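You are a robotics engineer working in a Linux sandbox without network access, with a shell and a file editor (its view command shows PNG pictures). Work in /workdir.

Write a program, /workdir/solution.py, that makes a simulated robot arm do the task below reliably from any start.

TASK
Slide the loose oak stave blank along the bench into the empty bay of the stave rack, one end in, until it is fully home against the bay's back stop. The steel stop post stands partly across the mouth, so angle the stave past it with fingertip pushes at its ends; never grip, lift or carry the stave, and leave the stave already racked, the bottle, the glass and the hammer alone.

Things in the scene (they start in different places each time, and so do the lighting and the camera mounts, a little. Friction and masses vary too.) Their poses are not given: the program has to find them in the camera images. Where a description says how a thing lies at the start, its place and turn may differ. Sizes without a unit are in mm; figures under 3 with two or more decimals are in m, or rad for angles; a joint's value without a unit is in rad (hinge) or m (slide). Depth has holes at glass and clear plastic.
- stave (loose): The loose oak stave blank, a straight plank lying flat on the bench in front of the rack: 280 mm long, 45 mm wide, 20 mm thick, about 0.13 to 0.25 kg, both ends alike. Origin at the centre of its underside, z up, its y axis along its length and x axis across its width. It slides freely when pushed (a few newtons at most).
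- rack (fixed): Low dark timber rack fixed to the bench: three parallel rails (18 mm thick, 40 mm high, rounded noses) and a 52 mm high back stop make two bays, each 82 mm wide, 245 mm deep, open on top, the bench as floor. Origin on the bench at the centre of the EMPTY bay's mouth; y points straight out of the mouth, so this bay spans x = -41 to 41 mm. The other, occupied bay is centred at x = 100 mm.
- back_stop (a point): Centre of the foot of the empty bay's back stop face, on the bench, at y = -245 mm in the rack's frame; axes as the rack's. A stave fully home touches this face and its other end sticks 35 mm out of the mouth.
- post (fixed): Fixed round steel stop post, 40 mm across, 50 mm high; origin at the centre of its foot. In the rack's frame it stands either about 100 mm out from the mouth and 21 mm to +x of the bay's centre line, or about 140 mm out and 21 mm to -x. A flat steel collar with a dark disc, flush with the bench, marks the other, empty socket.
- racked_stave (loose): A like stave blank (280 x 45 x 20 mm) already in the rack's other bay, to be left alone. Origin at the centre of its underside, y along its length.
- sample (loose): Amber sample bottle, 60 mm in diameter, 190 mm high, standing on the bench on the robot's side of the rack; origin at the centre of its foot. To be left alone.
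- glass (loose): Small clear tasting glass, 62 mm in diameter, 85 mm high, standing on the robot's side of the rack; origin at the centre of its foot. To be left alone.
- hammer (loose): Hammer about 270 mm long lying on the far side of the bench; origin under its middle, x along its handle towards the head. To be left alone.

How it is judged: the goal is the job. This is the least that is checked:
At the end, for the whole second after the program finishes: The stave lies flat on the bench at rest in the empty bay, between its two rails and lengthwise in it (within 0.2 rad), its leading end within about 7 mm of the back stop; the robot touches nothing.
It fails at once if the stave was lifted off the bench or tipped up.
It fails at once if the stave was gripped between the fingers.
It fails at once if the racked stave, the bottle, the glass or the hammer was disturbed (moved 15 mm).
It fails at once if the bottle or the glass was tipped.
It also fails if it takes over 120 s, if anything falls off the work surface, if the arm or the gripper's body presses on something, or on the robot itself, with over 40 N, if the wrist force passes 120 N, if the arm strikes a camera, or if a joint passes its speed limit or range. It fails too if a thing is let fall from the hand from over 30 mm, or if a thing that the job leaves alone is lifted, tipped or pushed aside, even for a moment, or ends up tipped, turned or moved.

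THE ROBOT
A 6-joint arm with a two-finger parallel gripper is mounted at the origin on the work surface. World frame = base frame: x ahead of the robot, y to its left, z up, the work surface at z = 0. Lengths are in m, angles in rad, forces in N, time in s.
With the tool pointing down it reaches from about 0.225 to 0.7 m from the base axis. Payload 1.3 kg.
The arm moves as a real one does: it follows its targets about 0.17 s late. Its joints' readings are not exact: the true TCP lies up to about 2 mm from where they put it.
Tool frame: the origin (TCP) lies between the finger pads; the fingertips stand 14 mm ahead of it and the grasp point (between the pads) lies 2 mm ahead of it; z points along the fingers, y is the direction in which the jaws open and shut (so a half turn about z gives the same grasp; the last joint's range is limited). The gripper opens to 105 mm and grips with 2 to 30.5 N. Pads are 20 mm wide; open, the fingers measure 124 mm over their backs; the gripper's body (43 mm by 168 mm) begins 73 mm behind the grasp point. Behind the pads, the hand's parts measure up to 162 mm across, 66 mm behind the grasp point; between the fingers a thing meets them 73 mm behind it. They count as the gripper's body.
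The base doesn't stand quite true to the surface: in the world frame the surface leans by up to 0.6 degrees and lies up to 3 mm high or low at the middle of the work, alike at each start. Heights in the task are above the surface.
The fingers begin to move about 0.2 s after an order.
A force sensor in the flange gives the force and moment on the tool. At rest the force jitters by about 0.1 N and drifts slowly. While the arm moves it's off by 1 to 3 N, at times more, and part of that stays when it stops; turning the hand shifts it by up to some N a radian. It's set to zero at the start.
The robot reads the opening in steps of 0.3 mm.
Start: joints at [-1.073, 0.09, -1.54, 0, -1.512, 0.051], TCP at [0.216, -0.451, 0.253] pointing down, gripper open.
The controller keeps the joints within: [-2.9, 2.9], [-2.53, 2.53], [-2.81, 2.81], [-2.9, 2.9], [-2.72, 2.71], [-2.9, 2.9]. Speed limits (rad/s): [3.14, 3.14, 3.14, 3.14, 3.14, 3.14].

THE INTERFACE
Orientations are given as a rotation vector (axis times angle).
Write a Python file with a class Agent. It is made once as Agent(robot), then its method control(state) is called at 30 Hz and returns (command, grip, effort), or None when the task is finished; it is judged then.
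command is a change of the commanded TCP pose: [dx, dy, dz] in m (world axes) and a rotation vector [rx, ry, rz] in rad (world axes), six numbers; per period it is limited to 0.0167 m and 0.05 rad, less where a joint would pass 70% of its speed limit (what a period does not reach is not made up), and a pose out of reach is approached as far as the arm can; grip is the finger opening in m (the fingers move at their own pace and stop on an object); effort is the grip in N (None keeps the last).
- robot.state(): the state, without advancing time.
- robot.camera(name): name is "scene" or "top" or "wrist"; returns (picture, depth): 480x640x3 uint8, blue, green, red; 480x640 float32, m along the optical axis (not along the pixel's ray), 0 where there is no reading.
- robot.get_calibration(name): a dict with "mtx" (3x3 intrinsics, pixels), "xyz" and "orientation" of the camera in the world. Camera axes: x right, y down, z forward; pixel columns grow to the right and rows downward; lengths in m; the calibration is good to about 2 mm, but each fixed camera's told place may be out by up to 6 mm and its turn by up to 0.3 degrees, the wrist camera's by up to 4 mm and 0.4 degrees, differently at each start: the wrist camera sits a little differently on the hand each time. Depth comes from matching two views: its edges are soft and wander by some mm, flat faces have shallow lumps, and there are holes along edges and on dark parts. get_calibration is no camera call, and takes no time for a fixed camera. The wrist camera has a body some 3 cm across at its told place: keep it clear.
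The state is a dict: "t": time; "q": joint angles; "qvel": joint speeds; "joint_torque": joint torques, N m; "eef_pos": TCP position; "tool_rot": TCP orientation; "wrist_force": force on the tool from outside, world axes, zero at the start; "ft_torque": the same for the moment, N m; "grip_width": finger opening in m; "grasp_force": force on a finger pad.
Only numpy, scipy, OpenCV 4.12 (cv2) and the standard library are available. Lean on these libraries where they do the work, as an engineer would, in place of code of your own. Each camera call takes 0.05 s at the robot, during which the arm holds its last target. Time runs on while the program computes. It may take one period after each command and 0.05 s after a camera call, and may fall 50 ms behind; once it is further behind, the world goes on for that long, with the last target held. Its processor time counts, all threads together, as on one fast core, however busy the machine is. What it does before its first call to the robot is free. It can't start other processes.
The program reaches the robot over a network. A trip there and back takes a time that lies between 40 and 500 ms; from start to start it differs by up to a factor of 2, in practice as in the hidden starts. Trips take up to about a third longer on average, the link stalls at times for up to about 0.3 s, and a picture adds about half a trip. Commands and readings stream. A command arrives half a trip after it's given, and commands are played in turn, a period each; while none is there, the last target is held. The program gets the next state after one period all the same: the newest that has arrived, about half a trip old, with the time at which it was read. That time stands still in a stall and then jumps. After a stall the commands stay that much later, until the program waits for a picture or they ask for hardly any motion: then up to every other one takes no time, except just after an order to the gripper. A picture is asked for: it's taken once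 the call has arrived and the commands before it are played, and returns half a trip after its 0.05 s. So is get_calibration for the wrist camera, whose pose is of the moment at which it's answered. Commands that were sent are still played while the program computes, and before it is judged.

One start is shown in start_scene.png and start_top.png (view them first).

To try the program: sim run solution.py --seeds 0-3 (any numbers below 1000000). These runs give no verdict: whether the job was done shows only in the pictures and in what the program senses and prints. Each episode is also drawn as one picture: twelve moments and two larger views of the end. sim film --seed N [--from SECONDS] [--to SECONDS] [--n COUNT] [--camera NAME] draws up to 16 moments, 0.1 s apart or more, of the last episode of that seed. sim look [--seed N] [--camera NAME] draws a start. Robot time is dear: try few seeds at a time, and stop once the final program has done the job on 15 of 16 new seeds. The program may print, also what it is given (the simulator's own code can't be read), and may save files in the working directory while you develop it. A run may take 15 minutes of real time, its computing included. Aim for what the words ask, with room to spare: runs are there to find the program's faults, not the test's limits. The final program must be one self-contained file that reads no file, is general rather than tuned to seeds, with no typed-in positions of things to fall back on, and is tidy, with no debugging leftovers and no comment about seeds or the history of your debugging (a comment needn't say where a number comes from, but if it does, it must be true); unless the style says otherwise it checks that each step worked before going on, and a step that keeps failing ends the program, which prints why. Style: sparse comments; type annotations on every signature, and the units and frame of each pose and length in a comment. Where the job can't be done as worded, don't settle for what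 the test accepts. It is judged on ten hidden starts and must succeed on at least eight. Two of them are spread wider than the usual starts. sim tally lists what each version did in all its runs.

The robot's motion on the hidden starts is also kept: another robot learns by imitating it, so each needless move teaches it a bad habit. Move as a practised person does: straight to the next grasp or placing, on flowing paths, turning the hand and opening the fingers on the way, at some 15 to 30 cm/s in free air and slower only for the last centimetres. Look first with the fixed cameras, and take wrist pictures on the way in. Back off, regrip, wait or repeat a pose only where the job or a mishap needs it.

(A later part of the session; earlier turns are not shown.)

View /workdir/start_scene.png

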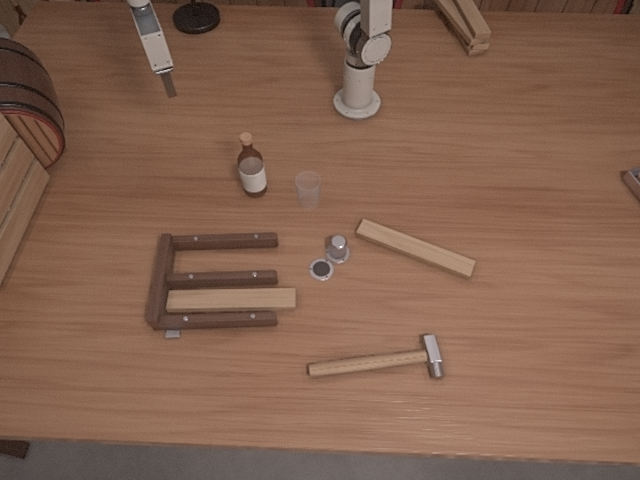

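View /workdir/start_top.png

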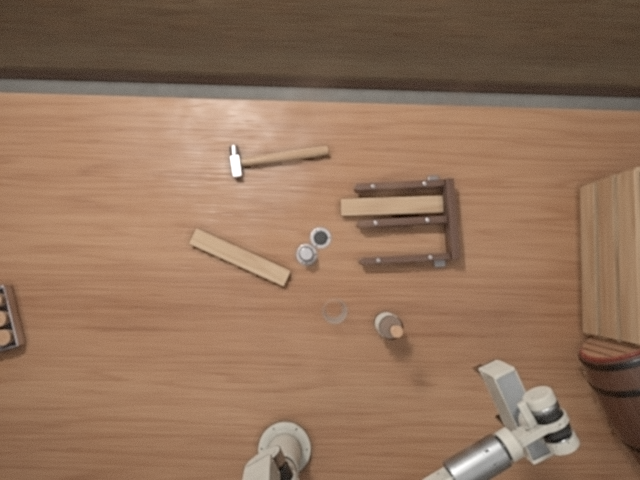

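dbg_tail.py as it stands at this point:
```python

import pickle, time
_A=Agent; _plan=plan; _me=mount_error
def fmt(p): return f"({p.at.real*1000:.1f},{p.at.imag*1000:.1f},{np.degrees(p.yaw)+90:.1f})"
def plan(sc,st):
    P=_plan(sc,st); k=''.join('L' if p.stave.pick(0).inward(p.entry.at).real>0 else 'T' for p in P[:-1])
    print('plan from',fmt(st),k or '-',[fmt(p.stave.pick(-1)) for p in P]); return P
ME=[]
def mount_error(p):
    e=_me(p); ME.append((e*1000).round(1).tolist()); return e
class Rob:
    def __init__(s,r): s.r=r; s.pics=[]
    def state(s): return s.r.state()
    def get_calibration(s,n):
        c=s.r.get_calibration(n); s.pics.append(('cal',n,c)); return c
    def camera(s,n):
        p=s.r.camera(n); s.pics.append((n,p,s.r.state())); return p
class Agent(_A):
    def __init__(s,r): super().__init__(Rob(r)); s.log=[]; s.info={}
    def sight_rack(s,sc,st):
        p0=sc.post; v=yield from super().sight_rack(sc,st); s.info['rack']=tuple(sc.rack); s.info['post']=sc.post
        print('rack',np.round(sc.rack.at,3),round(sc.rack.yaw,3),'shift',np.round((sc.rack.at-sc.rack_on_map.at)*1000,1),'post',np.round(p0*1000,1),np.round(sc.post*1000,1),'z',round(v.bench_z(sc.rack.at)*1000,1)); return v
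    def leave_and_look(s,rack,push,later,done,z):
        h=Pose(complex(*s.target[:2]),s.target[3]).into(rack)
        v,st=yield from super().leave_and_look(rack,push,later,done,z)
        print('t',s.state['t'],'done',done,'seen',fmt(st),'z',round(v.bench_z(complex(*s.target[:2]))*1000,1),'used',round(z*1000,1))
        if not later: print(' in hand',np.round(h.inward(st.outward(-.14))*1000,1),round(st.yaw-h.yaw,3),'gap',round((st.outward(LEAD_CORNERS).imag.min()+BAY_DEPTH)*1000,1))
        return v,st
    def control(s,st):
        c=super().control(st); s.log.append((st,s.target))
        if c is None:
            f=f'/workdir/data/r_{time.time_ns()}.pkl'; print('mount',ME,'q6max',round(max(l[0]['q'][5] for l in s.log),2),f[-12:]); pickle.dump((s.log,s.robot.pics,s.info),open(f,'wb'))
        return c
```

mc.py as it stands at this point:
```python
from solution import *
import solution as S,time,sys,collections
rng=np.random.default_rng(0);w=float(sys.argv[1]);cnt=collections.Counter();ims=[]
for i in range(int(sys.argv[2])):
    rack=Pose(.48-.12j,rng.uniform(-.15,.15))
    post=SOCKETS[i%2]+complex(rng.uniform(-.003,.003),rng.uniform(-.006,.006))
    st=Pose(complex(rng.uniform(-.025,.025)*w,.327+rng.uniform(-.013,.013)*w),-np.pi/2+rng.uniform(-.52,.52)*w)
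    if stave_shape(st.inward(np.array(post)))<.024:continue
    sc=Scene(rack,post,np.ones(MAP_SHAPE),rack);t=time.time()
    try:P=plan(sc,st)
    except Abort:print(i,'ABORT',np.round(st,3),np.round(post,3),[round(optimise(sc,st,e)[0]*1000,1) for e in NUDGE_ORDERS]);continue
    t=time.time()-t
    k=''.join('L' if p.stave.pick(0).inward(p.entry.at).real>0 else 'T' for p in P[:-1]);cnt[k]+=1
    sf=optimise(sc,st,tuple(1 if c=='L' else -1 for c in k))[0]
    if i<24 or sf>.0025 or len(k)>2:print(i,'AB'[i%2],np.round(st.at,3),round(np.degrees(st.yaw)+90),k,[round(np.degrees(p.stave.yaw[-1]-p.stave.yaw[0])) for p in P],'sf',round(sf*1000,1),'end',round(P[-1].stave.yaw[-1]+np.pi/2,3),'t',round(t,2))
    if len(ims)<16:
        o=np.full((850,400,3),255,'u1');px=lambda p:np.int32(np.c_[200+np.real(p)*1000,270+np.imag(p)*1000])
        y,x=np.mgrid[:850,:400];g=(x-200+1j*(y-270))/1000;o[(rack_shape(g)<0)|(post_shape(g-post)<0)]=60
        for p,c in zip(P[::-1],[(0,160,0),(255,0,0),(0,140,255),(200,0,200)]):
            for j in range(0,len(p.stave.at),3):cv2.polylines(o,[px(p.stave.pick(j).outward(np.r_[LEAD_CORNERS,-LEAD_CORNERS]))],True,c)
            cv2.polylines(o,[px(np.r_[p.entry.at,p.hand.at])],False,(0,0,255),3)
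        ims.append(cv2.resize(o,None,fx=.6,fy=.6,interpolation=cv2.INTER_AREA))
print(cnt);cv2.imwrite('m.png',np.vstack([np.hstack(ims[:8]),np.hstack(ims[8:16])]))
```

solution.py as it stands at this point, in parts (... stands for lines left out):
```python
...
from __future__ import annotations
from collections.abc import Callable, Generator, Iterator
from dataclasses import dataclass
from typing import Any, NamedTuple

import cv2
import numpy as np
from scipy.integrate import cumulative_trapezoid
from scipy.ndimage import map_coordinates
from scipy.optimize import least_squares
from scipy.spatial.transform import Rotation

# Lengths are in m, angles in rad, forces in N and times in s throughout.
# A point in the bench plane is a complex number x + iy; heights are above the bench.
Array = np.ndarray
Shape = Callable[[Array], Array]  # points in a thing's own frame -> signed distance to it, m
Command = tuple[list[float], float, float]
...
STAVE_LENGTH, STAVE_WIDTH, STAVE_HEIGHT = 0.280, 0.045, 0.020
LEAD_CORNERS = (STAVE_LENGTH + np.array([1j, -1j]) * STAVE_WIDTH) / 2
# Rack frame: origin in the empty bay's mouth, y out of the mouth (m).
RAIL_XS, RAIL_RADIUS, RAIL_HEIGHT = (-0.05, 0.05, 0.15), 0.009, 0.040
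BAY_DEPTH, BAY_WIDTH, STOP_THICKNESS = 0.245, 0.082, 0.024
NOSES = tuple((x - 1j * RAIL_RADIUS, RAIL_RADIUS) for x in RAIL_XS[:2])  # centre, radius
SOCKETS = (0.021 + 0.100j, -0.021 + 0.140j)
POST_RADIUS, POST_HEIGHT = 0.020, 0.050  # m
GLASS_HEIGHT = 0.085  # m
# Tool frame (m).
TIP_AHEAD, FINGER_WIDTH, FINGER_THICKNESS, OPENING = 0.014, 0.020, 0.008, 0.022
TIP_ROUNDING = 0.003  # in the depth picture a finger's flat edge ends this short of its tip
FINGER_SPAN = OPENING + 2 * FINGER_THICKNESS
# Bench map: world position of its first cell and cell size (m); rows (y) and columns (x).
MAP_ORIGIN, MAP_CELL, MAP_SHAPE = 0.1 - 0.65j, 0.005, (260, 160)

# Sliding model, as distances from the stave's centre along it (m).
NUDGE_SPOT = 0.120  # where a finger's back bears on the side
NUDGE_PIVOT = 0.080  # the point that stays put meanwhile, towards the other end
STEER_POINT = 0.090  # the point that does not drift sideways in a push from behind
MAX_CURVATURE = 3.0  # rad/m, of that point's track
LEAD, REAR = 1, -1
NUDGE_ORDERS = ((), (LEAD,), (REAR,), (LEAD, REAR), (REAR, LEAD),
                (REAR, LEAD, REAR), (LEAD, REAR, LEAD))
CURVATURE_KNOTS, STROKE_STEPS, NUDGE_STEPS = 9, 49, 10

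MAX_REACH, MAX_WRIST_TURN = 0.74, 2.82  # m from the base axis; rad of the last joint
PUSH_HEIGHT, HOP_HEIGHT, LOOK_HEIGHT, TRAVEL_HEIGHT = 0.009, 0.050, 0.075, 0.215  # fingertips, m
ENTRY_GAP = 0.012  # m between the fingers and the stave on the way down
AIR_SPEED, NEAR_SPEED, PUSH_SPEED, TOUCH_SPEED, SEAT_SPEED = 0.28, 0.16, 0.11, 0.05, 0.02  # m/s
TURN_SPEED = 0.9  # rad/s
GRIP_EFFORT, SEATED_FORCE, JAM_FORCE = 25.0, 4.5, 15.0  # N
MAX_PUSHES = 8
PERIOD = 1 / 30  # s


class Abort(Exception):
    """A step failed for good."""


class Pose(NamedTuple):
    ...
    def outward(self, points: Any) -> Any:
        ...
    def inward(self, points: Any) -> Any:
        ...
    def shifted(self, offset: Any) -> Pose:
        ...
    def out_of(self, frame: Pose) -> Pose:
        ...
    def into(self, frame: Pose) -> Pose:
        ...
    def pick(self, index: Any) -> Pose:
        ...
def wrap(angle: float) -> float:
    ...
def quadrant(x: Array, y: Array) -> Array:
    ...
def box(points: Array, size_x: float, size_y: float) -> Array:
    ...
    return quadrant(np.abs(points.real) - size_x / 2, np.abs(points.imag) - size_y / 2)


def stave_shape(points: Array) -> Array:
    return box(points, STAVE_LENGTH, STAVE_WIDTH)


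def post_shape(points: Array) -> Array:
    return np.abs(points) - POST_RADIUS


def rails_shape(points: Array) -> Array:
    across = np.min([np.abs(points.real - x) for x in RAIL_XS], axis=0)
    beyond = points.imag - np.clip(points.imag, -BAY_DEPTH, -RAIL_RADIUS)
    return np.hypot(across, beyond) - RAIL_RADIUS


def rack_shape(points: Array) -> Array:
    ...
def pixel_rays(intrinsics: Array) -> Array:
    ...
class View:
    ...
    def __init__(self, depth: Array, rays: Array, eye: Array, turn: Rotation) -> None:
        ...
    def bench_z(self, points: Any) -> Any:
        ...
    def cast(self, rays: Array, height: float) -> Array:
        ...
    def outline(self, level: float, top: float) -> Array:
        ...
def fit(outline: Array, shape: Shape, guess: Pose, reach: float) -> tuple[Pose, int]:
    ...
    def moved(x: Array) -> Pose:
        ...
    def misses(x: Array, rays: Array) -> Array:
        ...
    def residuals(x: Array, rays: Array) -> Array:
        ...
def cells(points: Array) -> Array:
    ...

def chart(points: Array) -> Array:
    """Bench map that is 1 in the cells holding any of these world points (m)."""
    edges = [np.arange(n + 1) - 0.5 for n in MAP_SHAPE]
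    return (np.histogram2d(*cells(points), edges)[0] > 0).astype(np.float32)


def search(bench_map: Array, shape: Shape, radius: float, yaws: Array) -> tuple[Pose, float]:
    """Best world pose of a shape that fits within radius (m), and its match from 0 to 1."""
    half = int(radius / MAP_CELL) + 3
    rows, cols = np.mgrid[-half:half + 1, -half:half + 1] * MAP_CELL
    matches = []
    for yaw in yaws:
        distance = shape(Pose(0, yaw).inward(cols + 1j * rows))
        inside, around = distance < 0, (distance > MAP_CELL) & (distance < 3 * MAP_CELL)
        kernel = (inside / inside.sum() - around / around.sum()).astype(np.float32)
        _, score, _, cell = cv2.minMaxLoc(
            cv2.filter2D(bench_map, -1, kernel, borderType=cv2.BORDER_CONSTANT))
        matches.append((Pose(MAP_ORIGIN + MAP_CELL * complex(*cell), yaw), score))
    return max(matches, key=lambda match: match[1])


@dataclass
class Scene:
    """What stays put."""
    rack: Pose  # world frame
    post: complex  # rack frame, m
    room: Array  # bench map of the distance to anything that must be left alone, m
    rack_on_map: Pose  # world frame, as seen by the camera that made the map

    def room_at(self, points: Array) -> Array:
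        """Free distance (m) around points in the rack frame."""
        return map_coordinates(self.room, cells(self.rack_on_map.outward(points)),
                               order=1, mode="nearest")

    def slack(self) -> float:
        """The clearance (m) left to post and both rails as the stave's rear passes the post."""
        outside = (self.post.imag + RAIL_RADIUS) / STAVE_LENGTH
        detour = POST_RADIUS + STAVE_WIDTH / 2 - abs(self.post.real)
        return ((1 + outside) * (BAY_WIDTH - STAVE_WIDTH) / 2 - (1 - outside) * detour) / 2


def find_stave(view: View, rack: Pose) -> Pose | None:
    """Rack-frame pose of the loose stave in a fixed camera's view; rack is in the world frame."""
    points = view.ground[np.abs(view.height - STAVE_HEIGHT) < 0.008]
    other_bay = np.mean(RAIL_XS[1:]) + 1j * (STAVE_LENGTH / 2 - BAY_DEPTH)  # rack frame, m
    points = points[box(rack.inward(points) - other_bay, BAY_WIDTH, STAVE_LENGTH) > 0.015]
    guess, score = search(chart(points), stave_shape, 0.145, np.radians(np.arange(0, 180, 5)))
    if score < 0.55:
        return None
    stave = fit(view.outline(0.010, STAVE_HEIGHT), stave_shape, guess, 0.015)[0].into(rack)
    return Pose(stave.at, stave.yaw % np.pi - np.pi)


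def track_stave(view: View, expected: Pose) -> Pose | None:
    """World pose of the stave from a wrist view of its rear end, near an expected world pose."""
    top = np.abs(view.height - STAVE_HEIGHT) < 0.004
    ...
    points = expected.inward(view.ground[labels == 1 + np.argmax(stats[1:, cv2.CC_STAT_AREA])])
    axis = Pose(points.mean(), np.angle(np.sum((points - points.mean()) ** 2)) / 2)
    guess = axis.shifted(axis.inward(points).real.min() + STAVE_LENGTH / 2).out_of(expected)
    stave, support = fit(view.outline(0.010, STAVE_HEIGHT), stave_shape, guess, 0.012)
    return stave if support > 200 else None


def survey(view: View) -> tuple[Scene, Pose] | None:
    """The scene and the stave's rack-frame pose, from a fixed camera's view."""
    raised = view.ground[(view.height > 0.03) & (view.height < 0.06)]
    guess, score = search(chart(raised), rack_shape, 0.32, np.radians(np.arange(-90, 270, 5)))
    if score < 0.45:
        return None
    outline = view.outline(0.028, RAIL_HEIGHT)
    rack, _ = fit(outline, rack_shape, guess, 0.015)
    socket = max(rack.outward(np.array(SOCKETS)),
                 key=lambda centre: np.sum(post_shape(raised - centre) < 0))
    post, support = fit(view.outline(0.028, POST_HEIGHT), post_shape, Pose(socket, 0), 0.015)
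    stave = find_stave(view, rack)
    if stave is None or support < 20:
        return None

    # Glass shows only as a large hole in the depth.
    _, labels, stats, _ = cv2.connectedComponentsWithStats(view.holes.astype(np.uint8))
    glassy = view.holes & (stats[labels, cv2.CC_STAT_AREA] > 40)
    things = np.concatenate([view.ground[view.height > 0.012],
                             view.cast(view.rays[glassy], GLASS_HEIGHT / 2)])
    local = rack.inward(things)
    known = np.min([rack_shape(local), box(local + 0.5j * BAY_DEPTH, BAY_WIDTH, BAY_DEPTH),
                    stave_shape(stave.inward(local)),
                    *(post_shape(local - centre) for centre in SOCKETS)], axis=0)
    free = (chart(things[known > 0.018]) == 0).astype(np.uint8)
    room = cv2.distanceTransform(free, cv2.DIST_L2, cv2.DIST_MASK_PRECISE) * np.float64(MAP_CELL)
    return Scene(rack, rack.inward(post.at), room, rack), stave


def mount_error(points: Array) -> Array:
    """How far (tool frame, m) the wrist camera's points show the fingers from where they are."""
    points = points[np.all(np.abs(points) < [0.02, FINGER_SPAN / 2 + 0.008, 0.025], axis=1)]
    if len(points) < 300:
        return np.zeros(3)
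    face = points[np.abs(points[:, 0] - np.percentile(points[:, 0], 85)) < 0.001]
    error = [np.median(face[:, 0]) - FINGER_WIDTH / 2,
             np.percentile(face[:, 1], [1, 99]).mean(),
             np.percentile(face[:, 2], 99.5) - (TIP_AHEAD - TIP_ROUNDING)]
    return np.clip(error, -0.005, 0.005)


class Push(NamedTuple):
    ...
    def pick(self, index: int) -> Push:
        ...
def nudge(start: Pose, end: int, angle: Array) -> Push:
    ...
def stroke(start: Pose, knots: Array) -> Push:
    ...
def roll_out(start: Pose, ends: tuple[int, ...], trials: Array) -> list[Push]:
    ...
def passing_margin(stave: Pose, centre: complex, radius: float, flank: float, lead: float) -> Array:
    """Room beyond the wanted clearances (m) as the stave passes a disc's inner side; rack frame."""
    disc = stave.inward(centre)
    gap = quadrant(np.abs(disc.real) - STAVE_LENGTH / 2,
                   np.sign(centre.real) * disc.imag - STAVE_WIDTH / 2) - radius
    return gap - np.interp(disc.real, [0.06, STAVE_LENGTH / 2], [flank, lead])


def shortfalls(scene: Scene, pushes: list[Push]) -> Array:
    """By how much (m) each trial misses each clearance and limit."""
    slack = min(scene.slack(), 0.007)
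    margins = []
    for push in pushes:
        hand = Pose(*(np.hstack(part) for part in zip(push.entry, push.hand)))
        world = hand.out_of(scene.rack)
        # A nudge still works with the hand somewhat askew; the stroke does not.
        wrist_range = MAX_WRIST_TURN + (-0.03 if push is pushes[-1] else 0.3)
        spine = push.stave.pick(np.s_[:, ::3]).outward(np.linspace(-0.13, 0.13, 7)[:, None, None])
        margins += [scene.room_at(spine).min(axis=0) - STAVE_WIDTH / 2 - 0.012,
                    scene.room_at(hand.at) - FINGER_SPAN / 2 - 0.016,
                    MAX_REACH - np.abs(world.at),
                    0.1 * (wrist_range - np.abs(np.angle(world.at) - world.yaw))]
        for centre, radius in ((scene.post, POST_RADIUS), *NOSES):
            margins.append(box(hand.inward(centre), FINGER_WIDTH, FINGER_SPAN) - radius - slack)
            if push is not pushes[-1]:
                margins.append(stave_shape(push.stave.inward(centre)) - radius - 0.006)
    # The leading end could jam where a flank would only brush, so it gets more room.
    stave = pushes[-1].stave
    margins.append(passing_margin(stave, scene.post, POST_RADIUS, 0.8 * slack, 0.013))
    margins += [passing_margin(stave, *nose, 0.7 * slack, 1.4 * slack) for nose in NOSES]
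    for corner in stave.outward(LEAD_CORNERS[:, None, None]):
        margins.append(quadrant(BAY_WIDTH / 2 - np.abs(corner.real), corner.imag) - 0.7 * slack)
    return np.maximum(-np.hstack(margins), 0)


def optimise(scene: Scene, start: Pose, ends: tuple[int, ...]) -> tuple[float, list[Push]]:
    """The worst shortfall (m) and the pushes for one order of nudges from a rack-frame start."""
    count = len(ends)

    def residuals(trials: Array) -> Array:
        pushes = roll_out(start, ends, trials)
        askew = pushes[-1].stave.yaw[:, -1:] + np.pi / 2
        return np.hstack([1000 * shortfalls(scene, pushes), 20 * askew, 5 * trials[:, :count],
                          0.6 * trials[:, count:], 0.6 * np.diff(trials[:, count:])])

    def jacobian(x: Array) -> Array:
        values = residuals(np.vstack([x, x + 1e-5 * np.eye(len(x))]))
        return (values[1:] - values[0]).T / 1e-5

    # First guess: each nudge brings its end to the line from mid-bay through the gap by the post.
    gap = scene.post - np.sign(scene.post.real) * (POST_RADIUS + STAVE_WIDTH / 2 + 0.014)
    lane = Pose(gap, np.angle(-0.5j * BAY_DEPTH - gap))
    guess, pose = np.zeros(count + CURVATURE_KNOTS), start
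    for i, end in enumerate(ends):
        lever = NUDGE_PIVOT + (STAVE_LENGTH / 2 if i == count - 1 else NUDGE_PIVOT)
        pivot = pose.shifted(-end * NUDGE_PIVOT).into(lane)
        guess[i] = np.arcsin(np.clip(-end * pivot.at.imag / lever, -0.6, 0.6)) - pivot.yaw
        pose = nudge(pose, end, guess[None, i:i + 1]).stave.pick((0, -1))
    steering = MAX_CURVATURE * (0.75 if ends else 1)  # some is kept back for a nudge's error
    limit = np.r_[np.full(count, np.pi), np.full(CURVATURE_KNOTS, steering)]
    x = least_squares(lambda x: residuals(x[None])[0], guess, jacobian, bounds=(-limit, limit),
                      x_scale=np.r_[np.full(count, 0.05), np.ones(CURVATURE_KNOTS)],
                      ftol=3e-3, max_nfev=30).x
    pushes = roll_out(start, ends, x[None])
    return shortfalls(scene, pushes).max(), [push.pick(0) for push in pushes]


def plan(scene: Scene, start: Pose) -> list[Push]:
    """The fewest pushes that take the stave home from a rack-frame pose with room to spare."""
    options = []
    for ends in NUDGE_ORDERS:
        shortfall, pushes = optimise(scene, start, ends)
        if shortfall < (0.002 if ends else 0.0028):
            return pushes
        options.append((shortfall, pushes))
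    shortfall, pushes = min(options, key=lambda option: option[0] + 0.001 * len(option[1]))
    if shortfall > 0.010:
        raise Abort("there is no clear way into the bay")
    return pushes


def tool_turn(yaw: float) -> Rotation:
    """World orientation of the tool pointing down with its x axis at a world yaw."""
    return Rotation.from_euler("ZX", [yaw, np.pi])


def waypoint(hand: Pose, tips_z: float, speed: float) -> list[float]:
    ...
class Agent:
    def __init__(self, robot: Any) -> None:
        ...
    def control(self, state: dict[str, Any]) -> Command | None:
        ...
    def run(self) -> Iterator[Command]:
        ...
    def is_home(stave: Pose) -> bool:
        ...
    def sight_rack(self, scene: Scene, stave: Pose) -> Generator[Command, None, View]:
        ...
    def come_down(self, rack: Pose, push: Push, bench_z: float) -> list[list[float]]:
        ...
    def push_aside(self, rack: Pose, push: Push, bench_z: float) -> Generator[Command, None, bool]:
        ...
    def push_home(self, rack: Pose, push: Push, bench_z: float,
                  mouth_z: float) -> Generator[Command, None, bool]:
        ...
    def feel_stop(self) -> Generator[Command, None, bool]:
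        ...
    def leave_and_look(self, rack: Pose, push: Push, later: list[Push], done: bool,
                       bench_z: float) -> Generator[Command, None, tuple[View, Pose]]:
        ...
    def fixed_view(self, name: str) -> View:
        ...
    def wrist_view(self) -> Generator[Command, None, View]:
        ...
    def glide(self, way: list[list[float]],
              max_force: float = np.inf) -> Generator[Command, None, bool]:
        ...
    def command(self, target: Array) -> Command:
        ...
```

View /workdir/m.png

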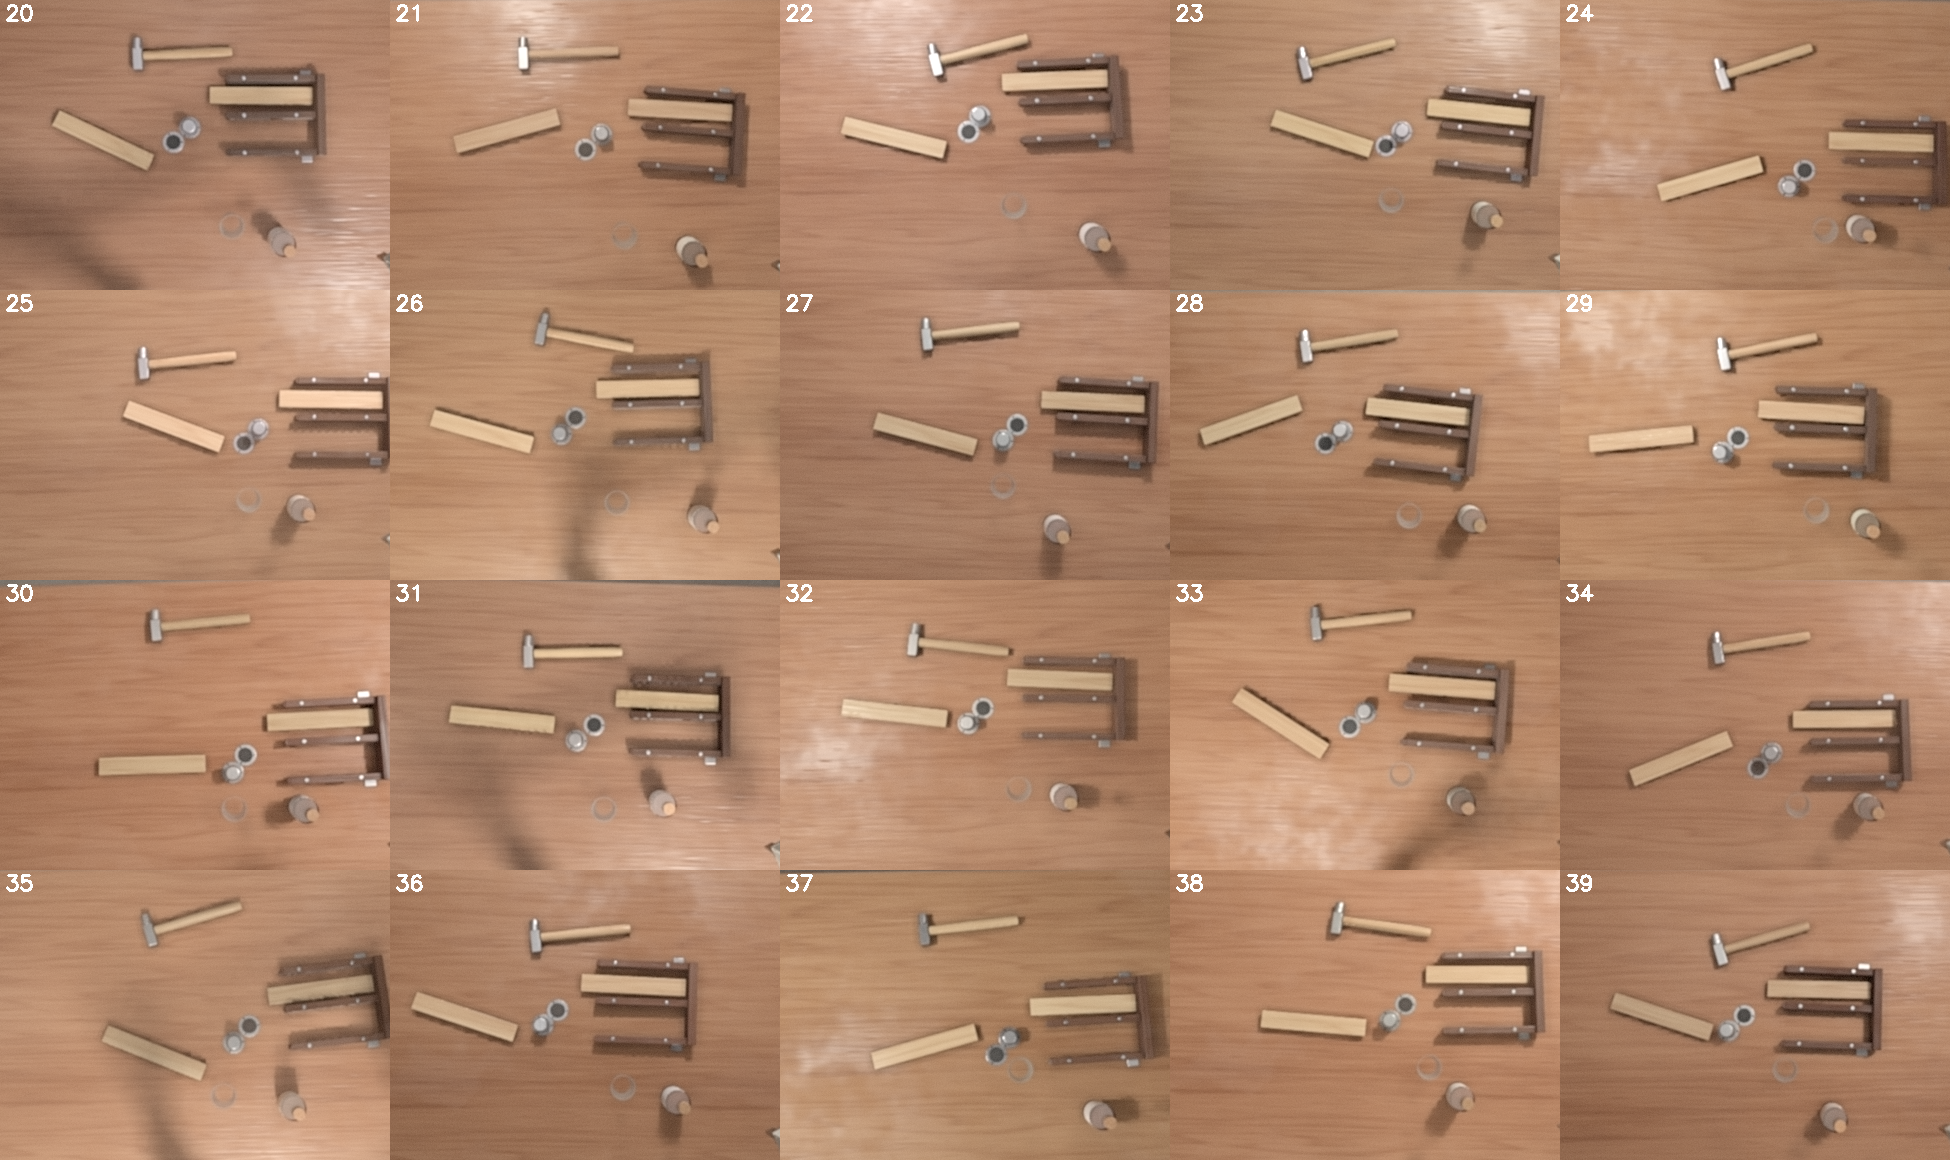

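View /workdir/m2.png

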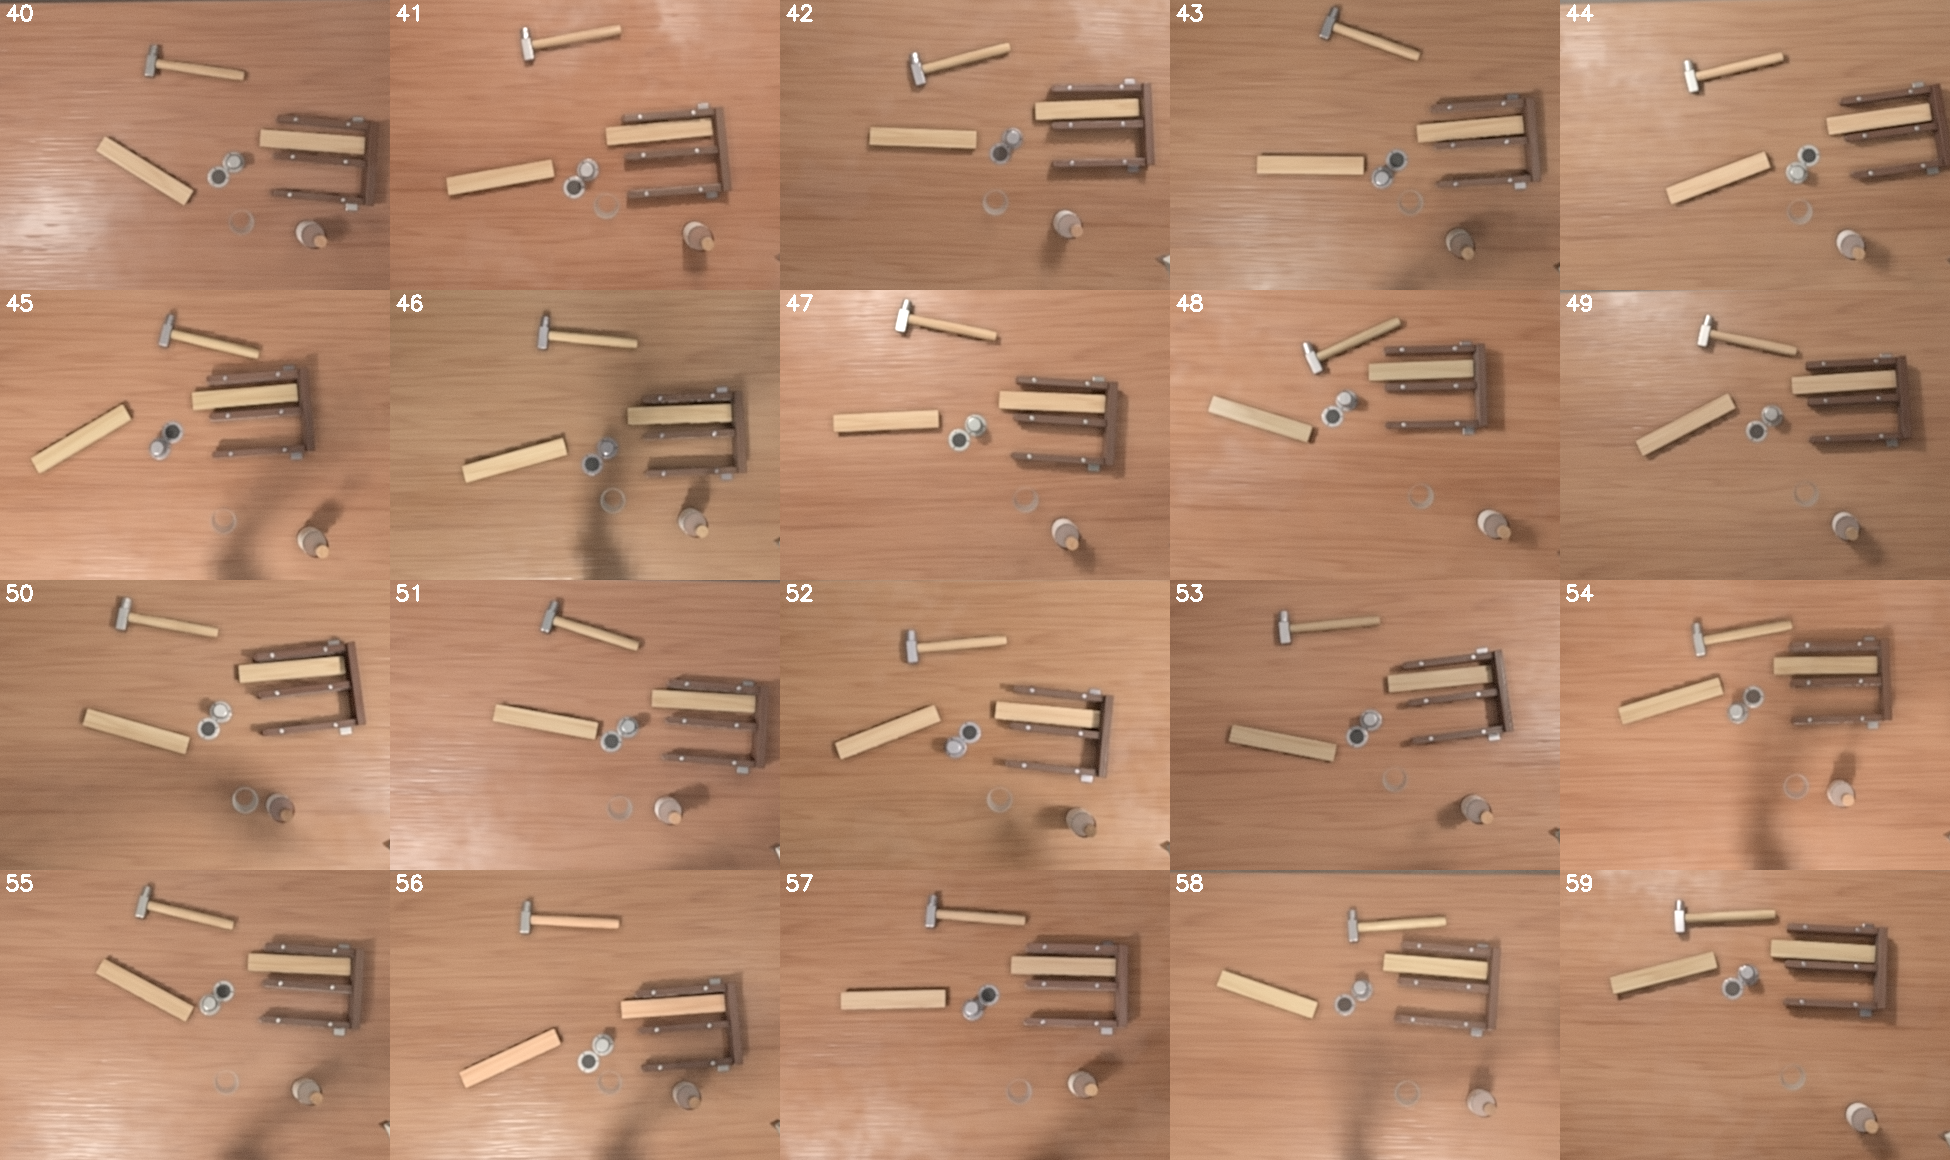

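```bash
cd /workdir; grep -n "TIP_ROUNDING" solution.py | head -3; (cat solution.py dbg_tail.py; echo '
def plan(sc,st): raise Abort("look only "+fmt(st))') > look.py; sim run look.py --seeds 37,41,56
cat > t5.py <<'E'
from solution import *
import pickle,glob
ims=[]
for f in sorted(glob.glob('data/r_*')):
    log,pics,info=pickle.load(open(f,'rb'));rack=Pose(*info['rack'])
    cal={p[1]:p[2] for p in pics if p[0]=='cal'}
    top=[p for p in pics if p[0]=='top'][0];w=[p for p in pics if p[0]=='wrist'][0]
    c=cal['top'];vt=View(top[1][1],pixel_rays(c['mtx']),c['xyz'],Rotation.from_rotvec(c['orientation']));sc,_=survey(vt)
    c=cal['wrist'];st=log[0][0];T=Rotation.from_rotvec(st['tool_rot']);he=T.inv().apply(c['xyz']-st['eef_pos']);hr=T.inv()*Rotation.from_rotvec(c['orientation']);wr=pixel_rays(c['mtx'])
    dep=w[1][1];he=he-mount_error(hr.apply((wr*dep[...,None])[dep>0])+he);st=w[2];T=Rotation.from_rotvec(st['tool_rot']);vw=View(dep,wr,st['eef_pos']+T.apply(he),T*hr)
    g=None
    for v,rk in((vt,sc.rack),(vw,rack)):
        cs,_=cv2.findContours(v.holes.astype('u1'),cv2.RETR_EXTERNAL,cv2.CHAIN_APPROX_NONE)
        for k in cs:
            if len(k)<50 or cv2.contourArea(k)<200:continue
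            k=k[:,0];k=k[(k.min(1)>0)&(k[:,0]<639)];r=v.rays[k[:,1],k[:,0]];o=rk.inward(np.array([v.cast(r,h) for h in np.linspace(0,.085,9)]))
            res=lambda x:(abs(o-complex(*x[:2]))-np.linspace(x[2],x[3],9)[:,None]).min(0)
            s=least_squares(res,[o.real.mean(),o.imag.mean(),.025,.031],loss='soft_l1',f_scale=.001)
            if s.fun.std()<.003:print(f[-12:],'top' if v is vt else 'wrist',(s.x*1000).round(1),len(k),(s.fun.std()*1000).round(1),'to post',round(abs(complex(*s.x[:2])-info['post'])*1000,1))
    im=w[1][0].copy();h=im.copy();h[vw.holes]=0;ims.append(np.hstack([im,h])[:380])
cv2.imwrite('m.png',np.vstack(ims[-3:]))
E
python3 t5.py
```

View /workdir/m.png

```text
37:TIP_ROUNDING = 0.003  # in the depth picture a finger's flat edge ends this short of its tip
306:             np.percentile(face[:, 2], 99.5) - (TIP_AHEAD - TIP_ROUNDING)]
seed 37: ran (5.27 s, 0.42 s of it while the program computed)
  peaks (forces smoothed over 0.04 s; joint_speed as a share of its limit): {'wrist_N': 0.75, 'joint_speed': 0.26}
  printed:
    rack (0.463-0.174j) 0.055 shift (-2.8+1.1j) post (21.8+99.9j) (21+99.5j) z -1.5
    Stopped: look only (13.8,326.1,12.1).
    mount [[-0.9, 0.2, 3.3]] q6max 1.28 27813169.pkl
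seed 41: ran (5.01 s, 0.42 s of it while the program computed)
  peaks (forces smoothed over 0.04 s; joint_speed as a share of its limit): {'wrist_N': 1.03, 'joint_speed': 0.28}
  printed:
    rack (0.432-0.109j) 0.075 shift (3.4-2.5j) post (19.2+97.6j) (22+99.1j) z -3.0
    Stopped: look only (20.4,329.7,5.3).
    mount [[2.3, 0.9, -2.0]] q6max 1.48 26347736.pkl
seed 56: ran (5.08 s, 0.47 s of it while the program computed)
  peaks (forces smoothed over 0.04 s; joint_speed as a share of its limit): {'wrist_N': 0.74, 'joint_speed': 0.26}
  printed:
    rack (0.425-0.149j) 0.049 shift (-2.9+5.7j) post (22.1+96.8j) (21.4+97.3j) z -0.7
    Stopped: look only (5.4,349.6,20.3).
    mount [[3.0, 2.1, 1.1]] q6max 1.25 76236136.pkl
seed 37 drawn, picture: /workdir/pics/film_12_37.png
seed 41 drawn, picture: /workdir/pics/film_12_41.png
seed 56 drawn, picture: /workdir/pics/film_12_56.png
3 run
76075221.pkl top [-156.8  -64.3   19.2   30.6] 73 1.5 to post 246.3
76075221.pkl top [-107.9   48.1   24.8   29.5] 68 0.7 to post 126.8
76075221.pkl wrist [2.124610e+04 5.290481e+05 4.100000e+00 5.291562e+05] 385 1.7 to post 529332.7
76075221.pkl wrist [-107.8   47.7   24.3   30.5] 250 0.3 to post 127.1
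76075221.pkl wrist [-118.4  -35.1  -16.9   21.9] 122 3.0 to post 201.6
66425643.pkl top [-97.7  39.5  23.1  29.7] 68 0.7 to post 131.5
66425643.pkl wrist [-97.5  39.6  24.   30.3] 274 0.3 to post 131.3
26347736.pkl top [-69.8  53.6  23.8  29.6] 69 0.7 to post 102.5
26347736.pkl wrist [-69.6  54.1  23.8  30.4] 254 0.3 to post 102.1
76236136.pkl top [-74.3  86.1  23.8  29.5] 68 0.7 to post 96.3
76236136.pkl wrist [-73.6  85.3  23.8  30.1] 242 0.4 to post 95.8
27813169.pkl top [-61.6  80.2  22.9  29.6] 72 0.8 to post 84.9
27813169.pkl wrist [-62.4  80.   23.9  30.3] 238 0.4 to post 85.7
```

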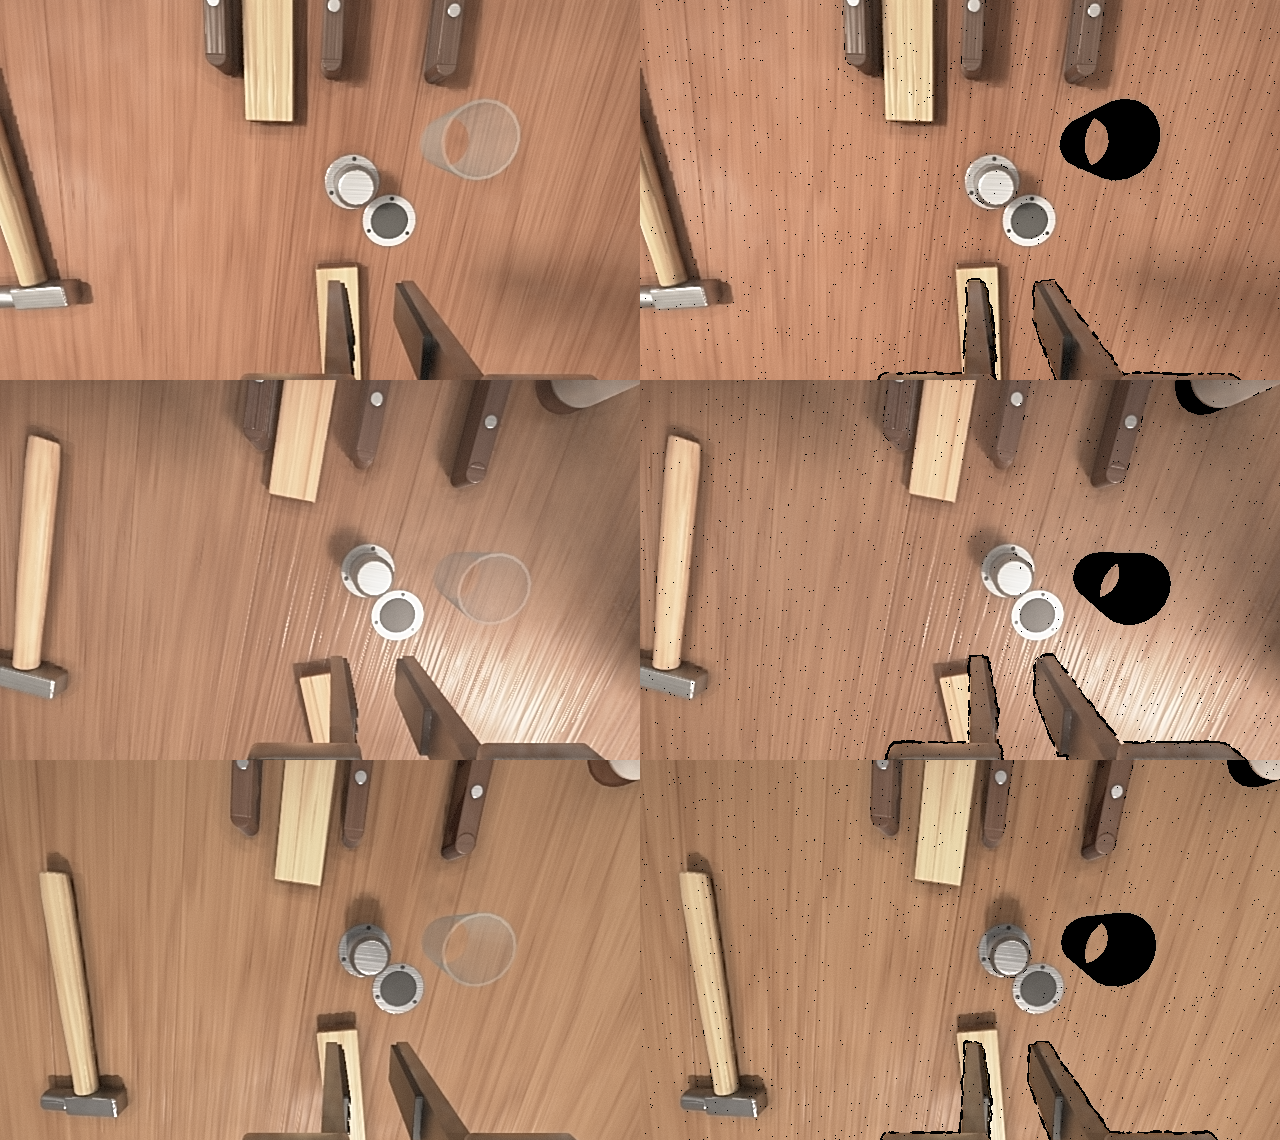

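```bash
cd /workdir; python3 - <<'E'
s=open('solution.py').read()
def rep(a,b):
    global s
    assert s.count(a)==1,a
    s=s.replace(a,b)
def between(a,b,new):
    global s
    i=s.index(a);j=s.index(b,i);s=s[:i]+new+s[j:]
rep("GLASS_HEIGHT = 0.085  # m\n","""GLASS_FOOT, GLASS_RIM, GLASS_HEIGHT = 0.0245, 0.031, 0.085  # radii and height, m
GLASS_RADIUS = GLASS_FOOT + (GLASS_RIM - GLASS_FOOT) * STAVE_HEIGHT / GLASS_HEIGHT  # at stave top
""")
rep("0.014, 0.020, 0.008, 0.022","0.014, 0.020, 0.008, 0.018")
rep("FINGER_SPAN = OPENING + 2 * FINGER_THICKNESS\n","FINGER_SPAN, HAND_SPAN, HAND_WIDTH = OPENING + 2 * FINGER_THICKNESS, 0.168, 0.043\n")
rep('''def rails_shape(''','''def glass_shape(points: Array) -> Array:
    """The rows of points lie at even steps from the foot up to the rim."""
    return np.abs(points) - np.linspace(GLASS_FOOT, GLASS_RIM, len(points))[:, None]


def rails_shape(''')
rep('''def search(bench_map''','''def distance_map(points: Array) -> Array:
    """Bench map of the distance (m) to the nearest of these world points."""
    return distance_transform_edt(chart(points) == 0, sampling=MAP_CELL)


def search(bench_map''')
rep("import map_coordinates","import distance_transform_edt, map_coordinates")
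between("@dataclass\nclass Scene","    def slack(",'''@dataclass
class Scene:
    """What stays put."""
    rack: Pose  # world frame
    post: complex  # rack frame, m
    glass: complex | None  # rack frame, m; if not made out, it counts in the room map
    room: Array  # bench map of the distance to the other things to be left alone, m
    headroom: Array  # the same for things tall enough to meet the gripper's body, m
    rack_on_map: Pose  # world frame, as seen by the camera that made the maps

    def read(self, bench_map: Array, points: Array) -> Array:
        """A map's values at points in the rack frame (m)."""
        return map_coordinates(bench_map, cells(self.rack_on_map.outward(points)),
                               order=1, mode="nearest")

    def lane(self, clearance: float) -> Pose:
        """Rack-frame line from beside the post, by a clearance (m), into the bay."""
        side = -np.sign(self.post.real)
        beside = self.post + side * (POST_RADIUS + STAVE_WIDTH / 2 + clearance)
        far_rail = -side * (BAY_WIDTH - STAVE_WIDTH) / 2
        return Pose(beside, np.angle(far_rail - beside.real - 1j * STAVE_LENGTH))

    def gate(self) -> float:
        """How much wider (m) than the stave the way between post and glass is."""
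        if self.glass is None:
            return np.inf
        return abs(self.lane(0).inward(self.glass).imag) - GLASS_RADIUS - STAVE_WIDTH / 2

''')
rep('''def survey(view''','''def find_glass(view: View) -> complex | None:
    """World position (m) of the glass: a hole in the depth with nothing tall inside it."""
    contours, _ = cv2.findContours(view.holes.astype(np.uint8), cv2.RETR_EXTERNAL,
                                   cv2.CHAIN_APPROX_NONE)
    tall = view.ground[view.height > GLASS_HEIGHT]
    best, best_support = None, 45
    for contour in contours:
        if not 50 < len(contour) < 200:
            continue
        rays = view.rays[contour[:, 0, 1], contour[:, 0, 0]]
        outline = np.array([view.cast(rays, h) for h in np.linspace(0, GLASS_HEIGHT, 7)])
        centre = outline.mean()
        if outline[-1].std() < 0.85 * GLASS_RIM or np.any(np.abs(tall - centre) < GLASS_RIM):
            continue
        glass, support = fit(outline, glass_shape, Pose(centre, 0), 0.02)
        if support > best_support:
            best, best_support = glass.at, support
    return best


def survey(view''')
between("    # Glass shows only as a large hole","def mount_error",'''    _, labels, stats, _ = cv2.connectedComponentsWithStats(view.holes.astype(np.uint8))
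    glassy = view.holes & (stats[labels, cv2.CC_STAT_AREA] > 40)
    things = np.concatenate([view.ground[view.height > 0.012],
                             view.cast(view.rays[glassy], GLASS_HEIGHT / 2)])
    glass = find_glass(view)
    if glass is not None:
        things = things[np.abs(things - glass) > 2 * GLASS_RIM]
        glass = rack.inward(glass)
    local = rack.inward(things)
    known = np.min([rack_shape(local), box(local + 0.5j * BAY_DEPTH, BAY_WIDTH, BAY_DEPTH),
                    stave_shape(stave.inward(local)),
                    *(post_shape(local - centre) for centre in SOCKETS)], axis=0)
    room = distance_map(things[known > 0.018])
    headroom = distance_map(view.ground[view.height > GLASS_HEIGHT])
    return Scene(rack, rack.inward(post.at), glass, room, headroom, rack), stave


''')
between("def shortfalls(","def optimise",'''def shortfalls(scene: Scene, pushes: list[Push]) -> Array:
    """By how much (m) each trial misses each clearance and limit."""
    # In a narrow gate the glass gets most of the room, as brushing the post does no harm.
    slack, by_glass = min(scene.slack(), 0.007), min(0.85 * scene.gate(), 0.010)
    by_post, glass_weight = min(scene.gate() - by_glass, 0.013), 0.010 / by_glass
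    along_stave = np.linspace(-0.5, 0.5, 7)[:, None, None] * (STAVE_LENGTH - STAVE_WIDTH / 2)
    along_hand = np.linspace(-0.5j, 0.5j, 3)[:, None, None] * (HAND_SPAN - HAND_WIDTH / 2)
    margins = []
    for push in pushes:
        hand = Pose(*(np.hstack(part) for part in zip(push.entry, push.hand)))
        world = hand.out_of(scene.rack)
        # A nudge still works with the hand somewhat askew; the stroke does not.
        wrist_range = MAX_WRIST_TURN + (-0.03 if push is pushes[-1] else 0.3)
        spine = push.stave.pick(np.s_[:, ::3]).outward(along_stave)
        body = hand.outward(along_hand)
        margins += [scene.read(scene.room, spine).min(axis=0) - STAVE_WIDTH / 2 - 0.012,
                    scene.read(scene.room, hand.at) - FINGER_SPAN / 2 - 0.016,
                    scene.read(scene.headroom, body).min(axis=0) - HAND_WIDTH / 2 - 0.012,
                    MAX_REACH - np.abs(world.at),
                    0.1 * (wrist_range - np.abs(np.angle(world.at) - world.yaw))]
        for centre, radius in ((scene.post, POST_RADIUS), *NOSES):
            margins.append(fingers_shape(hand.inward(centre)) - radius - slack)
            if push is not pushes[-1]:
                margins.append(stave_shape(push.stave.inward(centre)) - radius - 0.006)
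        if scene.glass is not None:
            gaps = (stave_shape(push.stave.inward(scene.glass)) - GLASS_RADIUS,
                    fingers_shape(hand.inward(scene.glass)) - GLASS_RIM)
            margins += [glass_weight * (gap - by_glass) for gap in gaps]
    # The leading end could jam where a flank would only brush, so it gets more room.
    stave = pushes[-1].stave
    margins.append(
        passing_margin(stave, scene.post, POST_RADIUS, min(0.8 * slack, by_post), by_post))
    margins += [passing_margin(stave, *nose, 0.7 * slack, 1.4 * slack) for nose in NOSES]
    for corner in stave.outward(LEAD_CORNERS[:, None, None]):
        margins.append(quadrant(BAY_WIDTH / 2 - np.abs(corner.real), corner.imag) - 0.7 * slack)
    return np.maximum(-np.hstack(margins), 0)


''')
rep('''def post_shape(''','''def fingers_shape(points: Array) -> Array:
    return box(points, FINGER_WIDTH, FINGER_SPAN)


def post_shape(''')
between("    # First guess: each nudge","    guess, pose =","    # First guess: each nudge brings its end into the lane.\n    lane = scene.lane(0.014)\n")
between("    options = []\n","def tool_turn",'''    if scene.gate() < MIN_GATE:
        raise Abort(f"post and glass leave a way {1000 * (scene.gate() + STAVE_WIDTH):.0f} mm wide,"
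                    " so the stave cannot pass without moving the glass")
    entered = start.outward(STAVE_LENGTH / 2).imag < 0
    options = []
    for ends in NUDGE_ORDERS[:1] if entered else NUDGE_ORDERS:
        shortfall, pushes = optimise(scene, start, ends)
        if shortfall < (0.002 if ends else 0.0028):
            return pushes
        options.append((shortfall, pushes))
    shortfall, pushes = min(options, key=lambda option: option[0] + 0.001 * len(option[1]))
    if shortfall > 0.009:
        raise Abort("there is no clear way into the bay")
    return pushes


''')
rep("MAX_PUSHES = 8\n","MIN_GATE = 0.002  # m to spare between post and glass\nMAX_PUSHES = 8\n")
rep("= 0.009, 0.050, 0.075, 0.215","= 0.011, 0.050, 0.075, 0.215")
open('solution.py','w').write(s)

d=open('dbg_tail.py').read()
d=d.replace("[fmt(p.stave.pick(-1)) for p in P]); return P","""[fmt(p.stave.pick(-1)) for p in P],'post gap',round(1000*(stave_shape(P[-1].stave.inward(sc.post)).min()-.02),1),'glass gap',sc.glass and round(1000*(stave_shape(P[-1].stave.inward(sc.glass)).min()-GLASS_RADIUS),1)); return P""")
d=d.replace("s.info['post']=sc.post","s.info['post']=sc.post; print('glass',sc.glass and np.round(sc.glass*1000,1),'gate',round(sc.gate()*1000,1))")
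d=d.replace("        if c is None:\n","        if c is None:\n            s.robot.camera('scene'); s.robot.camera('top')\n")
d=d.replace("s.log=[]; s.info={}","s.log=[]; s.info={}; s.robot.get_calibration('scene'); s.robot.camera('scene')")
open('dbg_tail.py','w').write(d)
E
sed -i 's/Scene(rack,post,np.ones(MAP_SHAPE),rack)/Scene(rack,post,complex(rng.uniform(-.2,-.07),rng.uniform(.04,.16)),np.ones(MAP_SHAPE),np.ones(MAP_SHAPE),rack)/; s/    try:P=plan/    if sc.gate()<.002 or stave_shape(st.inward(np.array(sc.glass)))<.04:continue\n    try:P=plan/; s/,.t.,round(t,2))/,"gate",round(sc.gate()*1000),np.round(sc.glass,3),round(t,2))/; s/np.round(post,3),\[/np.round(post,3),np.round(sc.glass,3),[/' mc.py;  OMP_NUM_THREADS=1 python3 mc.py 1.3 300 | tail -n +22
cat > t6.py <<'E'
from solution import *
import pickle,glob
for f in sorted(glob.glob('data/[gr]_*')):
    d=pickle.load(open(f,'rb'))
    if isinstance(d,dict): L=[(d[n][1],d[n][2]) for n in('top','scene')]
    else: L=[([p for p in d[1] if p[0]=='top'][0][1][1],[p for p in d[1] if p[0]=='cal' and p[1]=='top'][0][2])]
    for dep,c in L:
        sc,st=survey(View(dep,pixel_rays(c['mtx']),c['xyz'],Rotation.from_rotvec(c['orientation'])))
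        print(f[-12:],sc.glass and np.round(sc.glass,4),round(sc.gate()*1000,1),sc.gate()>.002 and [round(float(optimise(sc,st,e)[0])*1000,1) for e in NUDGE_ORDERS])
E
python3 t6.py
```

```text
21 B (0.032+0.321j) -25 L [18, 5] sf 0.2 end -0.028 gate 57 (-0.086+0.137j) 0.06
22 A (0.016+0.339j) -20  [22] sf 1.3 end 0.047 gate 111 (-0.182+0.12j) 0.05
23 B (0.027+0.329j) 6  [-8] sf 0.3 end -0.026 gate 139 (-0.175+0.103j) 0.03
Counter({'L': 159, 'LT': 56, 'T': 50, '': 28, 'TL': 3})
30825609.pkl (-0.1676-0.0373j) 115.7 [1.9, 2.5, 4.1, 1.0, 1.1, 0.9, 1.0]
30825609.pkl (-0.1678-0.0359j) 117.2 [1.5, 1.7, 3.0, 0.9, 1.0, 0.8, 0.9]
19379056.pkl (-0.1674+0.0661j) 101.6 [1.3, 1.3, 1.3, 1.1, 1.1, 1.1, 1.1]
19379056.pkl (-0.1673+0.0691j) 101.8 [15.0, 15.0, 31.3, 16.8, 17.6, 16.0, 16.1]
35709893.pkl (-0.1695+0.0541j) 127.4 [52.2, 5.2, 0.2, 0.3, 0.3, 0.2, 0.3]
35709893.pkl (-0.1711+0.0559j) 129.2 [235.6, 5.4, 0.3, 0.3, 0.3, 0.3, 0.3]
23241132.pkl (-0.0978+0.0399j) 33.4 [60.8, 1.1, 234.1, 1.0, 1.2, 1.1, 1.1]
23241132.pkl (-0.0975+0.0413j) 34.8 [57.2, 20.9, 234.8, 22.1, 21.9, 21.8, 22.1]
90353230.pkl (-0.1173-0.0805j) 69.8 [79.5, 1.0, 236.6, 1.0, 1.0, 1.0, 1.0]
90353230.pkl (-0.1179-0.082j) 71.9 [74.2, 18.7, 235.1, 19.5, 17.8, 19.1, 19.3]
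72416460.pkl (-0.1337-0.1019j) 92.4 [96.2, 1.4, 238.6, 0.8, 1.1, 1.0, 1.0]
72416460.pkl (-0.1325-0.1019j) 90.8 [99.3, 17.5, 238.5, 17.8, 17.5, 17.3, 17.8]
76075221.pkl (-0.1079+0.0481j) 64.2 [36.8, 0.2, 10.7, 0.2, 0.2, 0.1, 0.2]
66425643.pkl (-0.0978+0.0395j) 33.9 [58.4, 1.2, 234.3, 1.0, 1.2, 1.1, 1.0]
26347736.pkl (-0.0698+0.0536j) 4.0 [36.9, 88.9, 234.6, 1.7, 1.6, 1.6, 1.6]
76236136.pkl (-0.074+0.0861j) 6.1 [77.2, 0.6, 238.9, 0.5, 0.5, 0.5, 0.5]
27813169.pkl (-0.0617+0.0802j) -5.2 False
```

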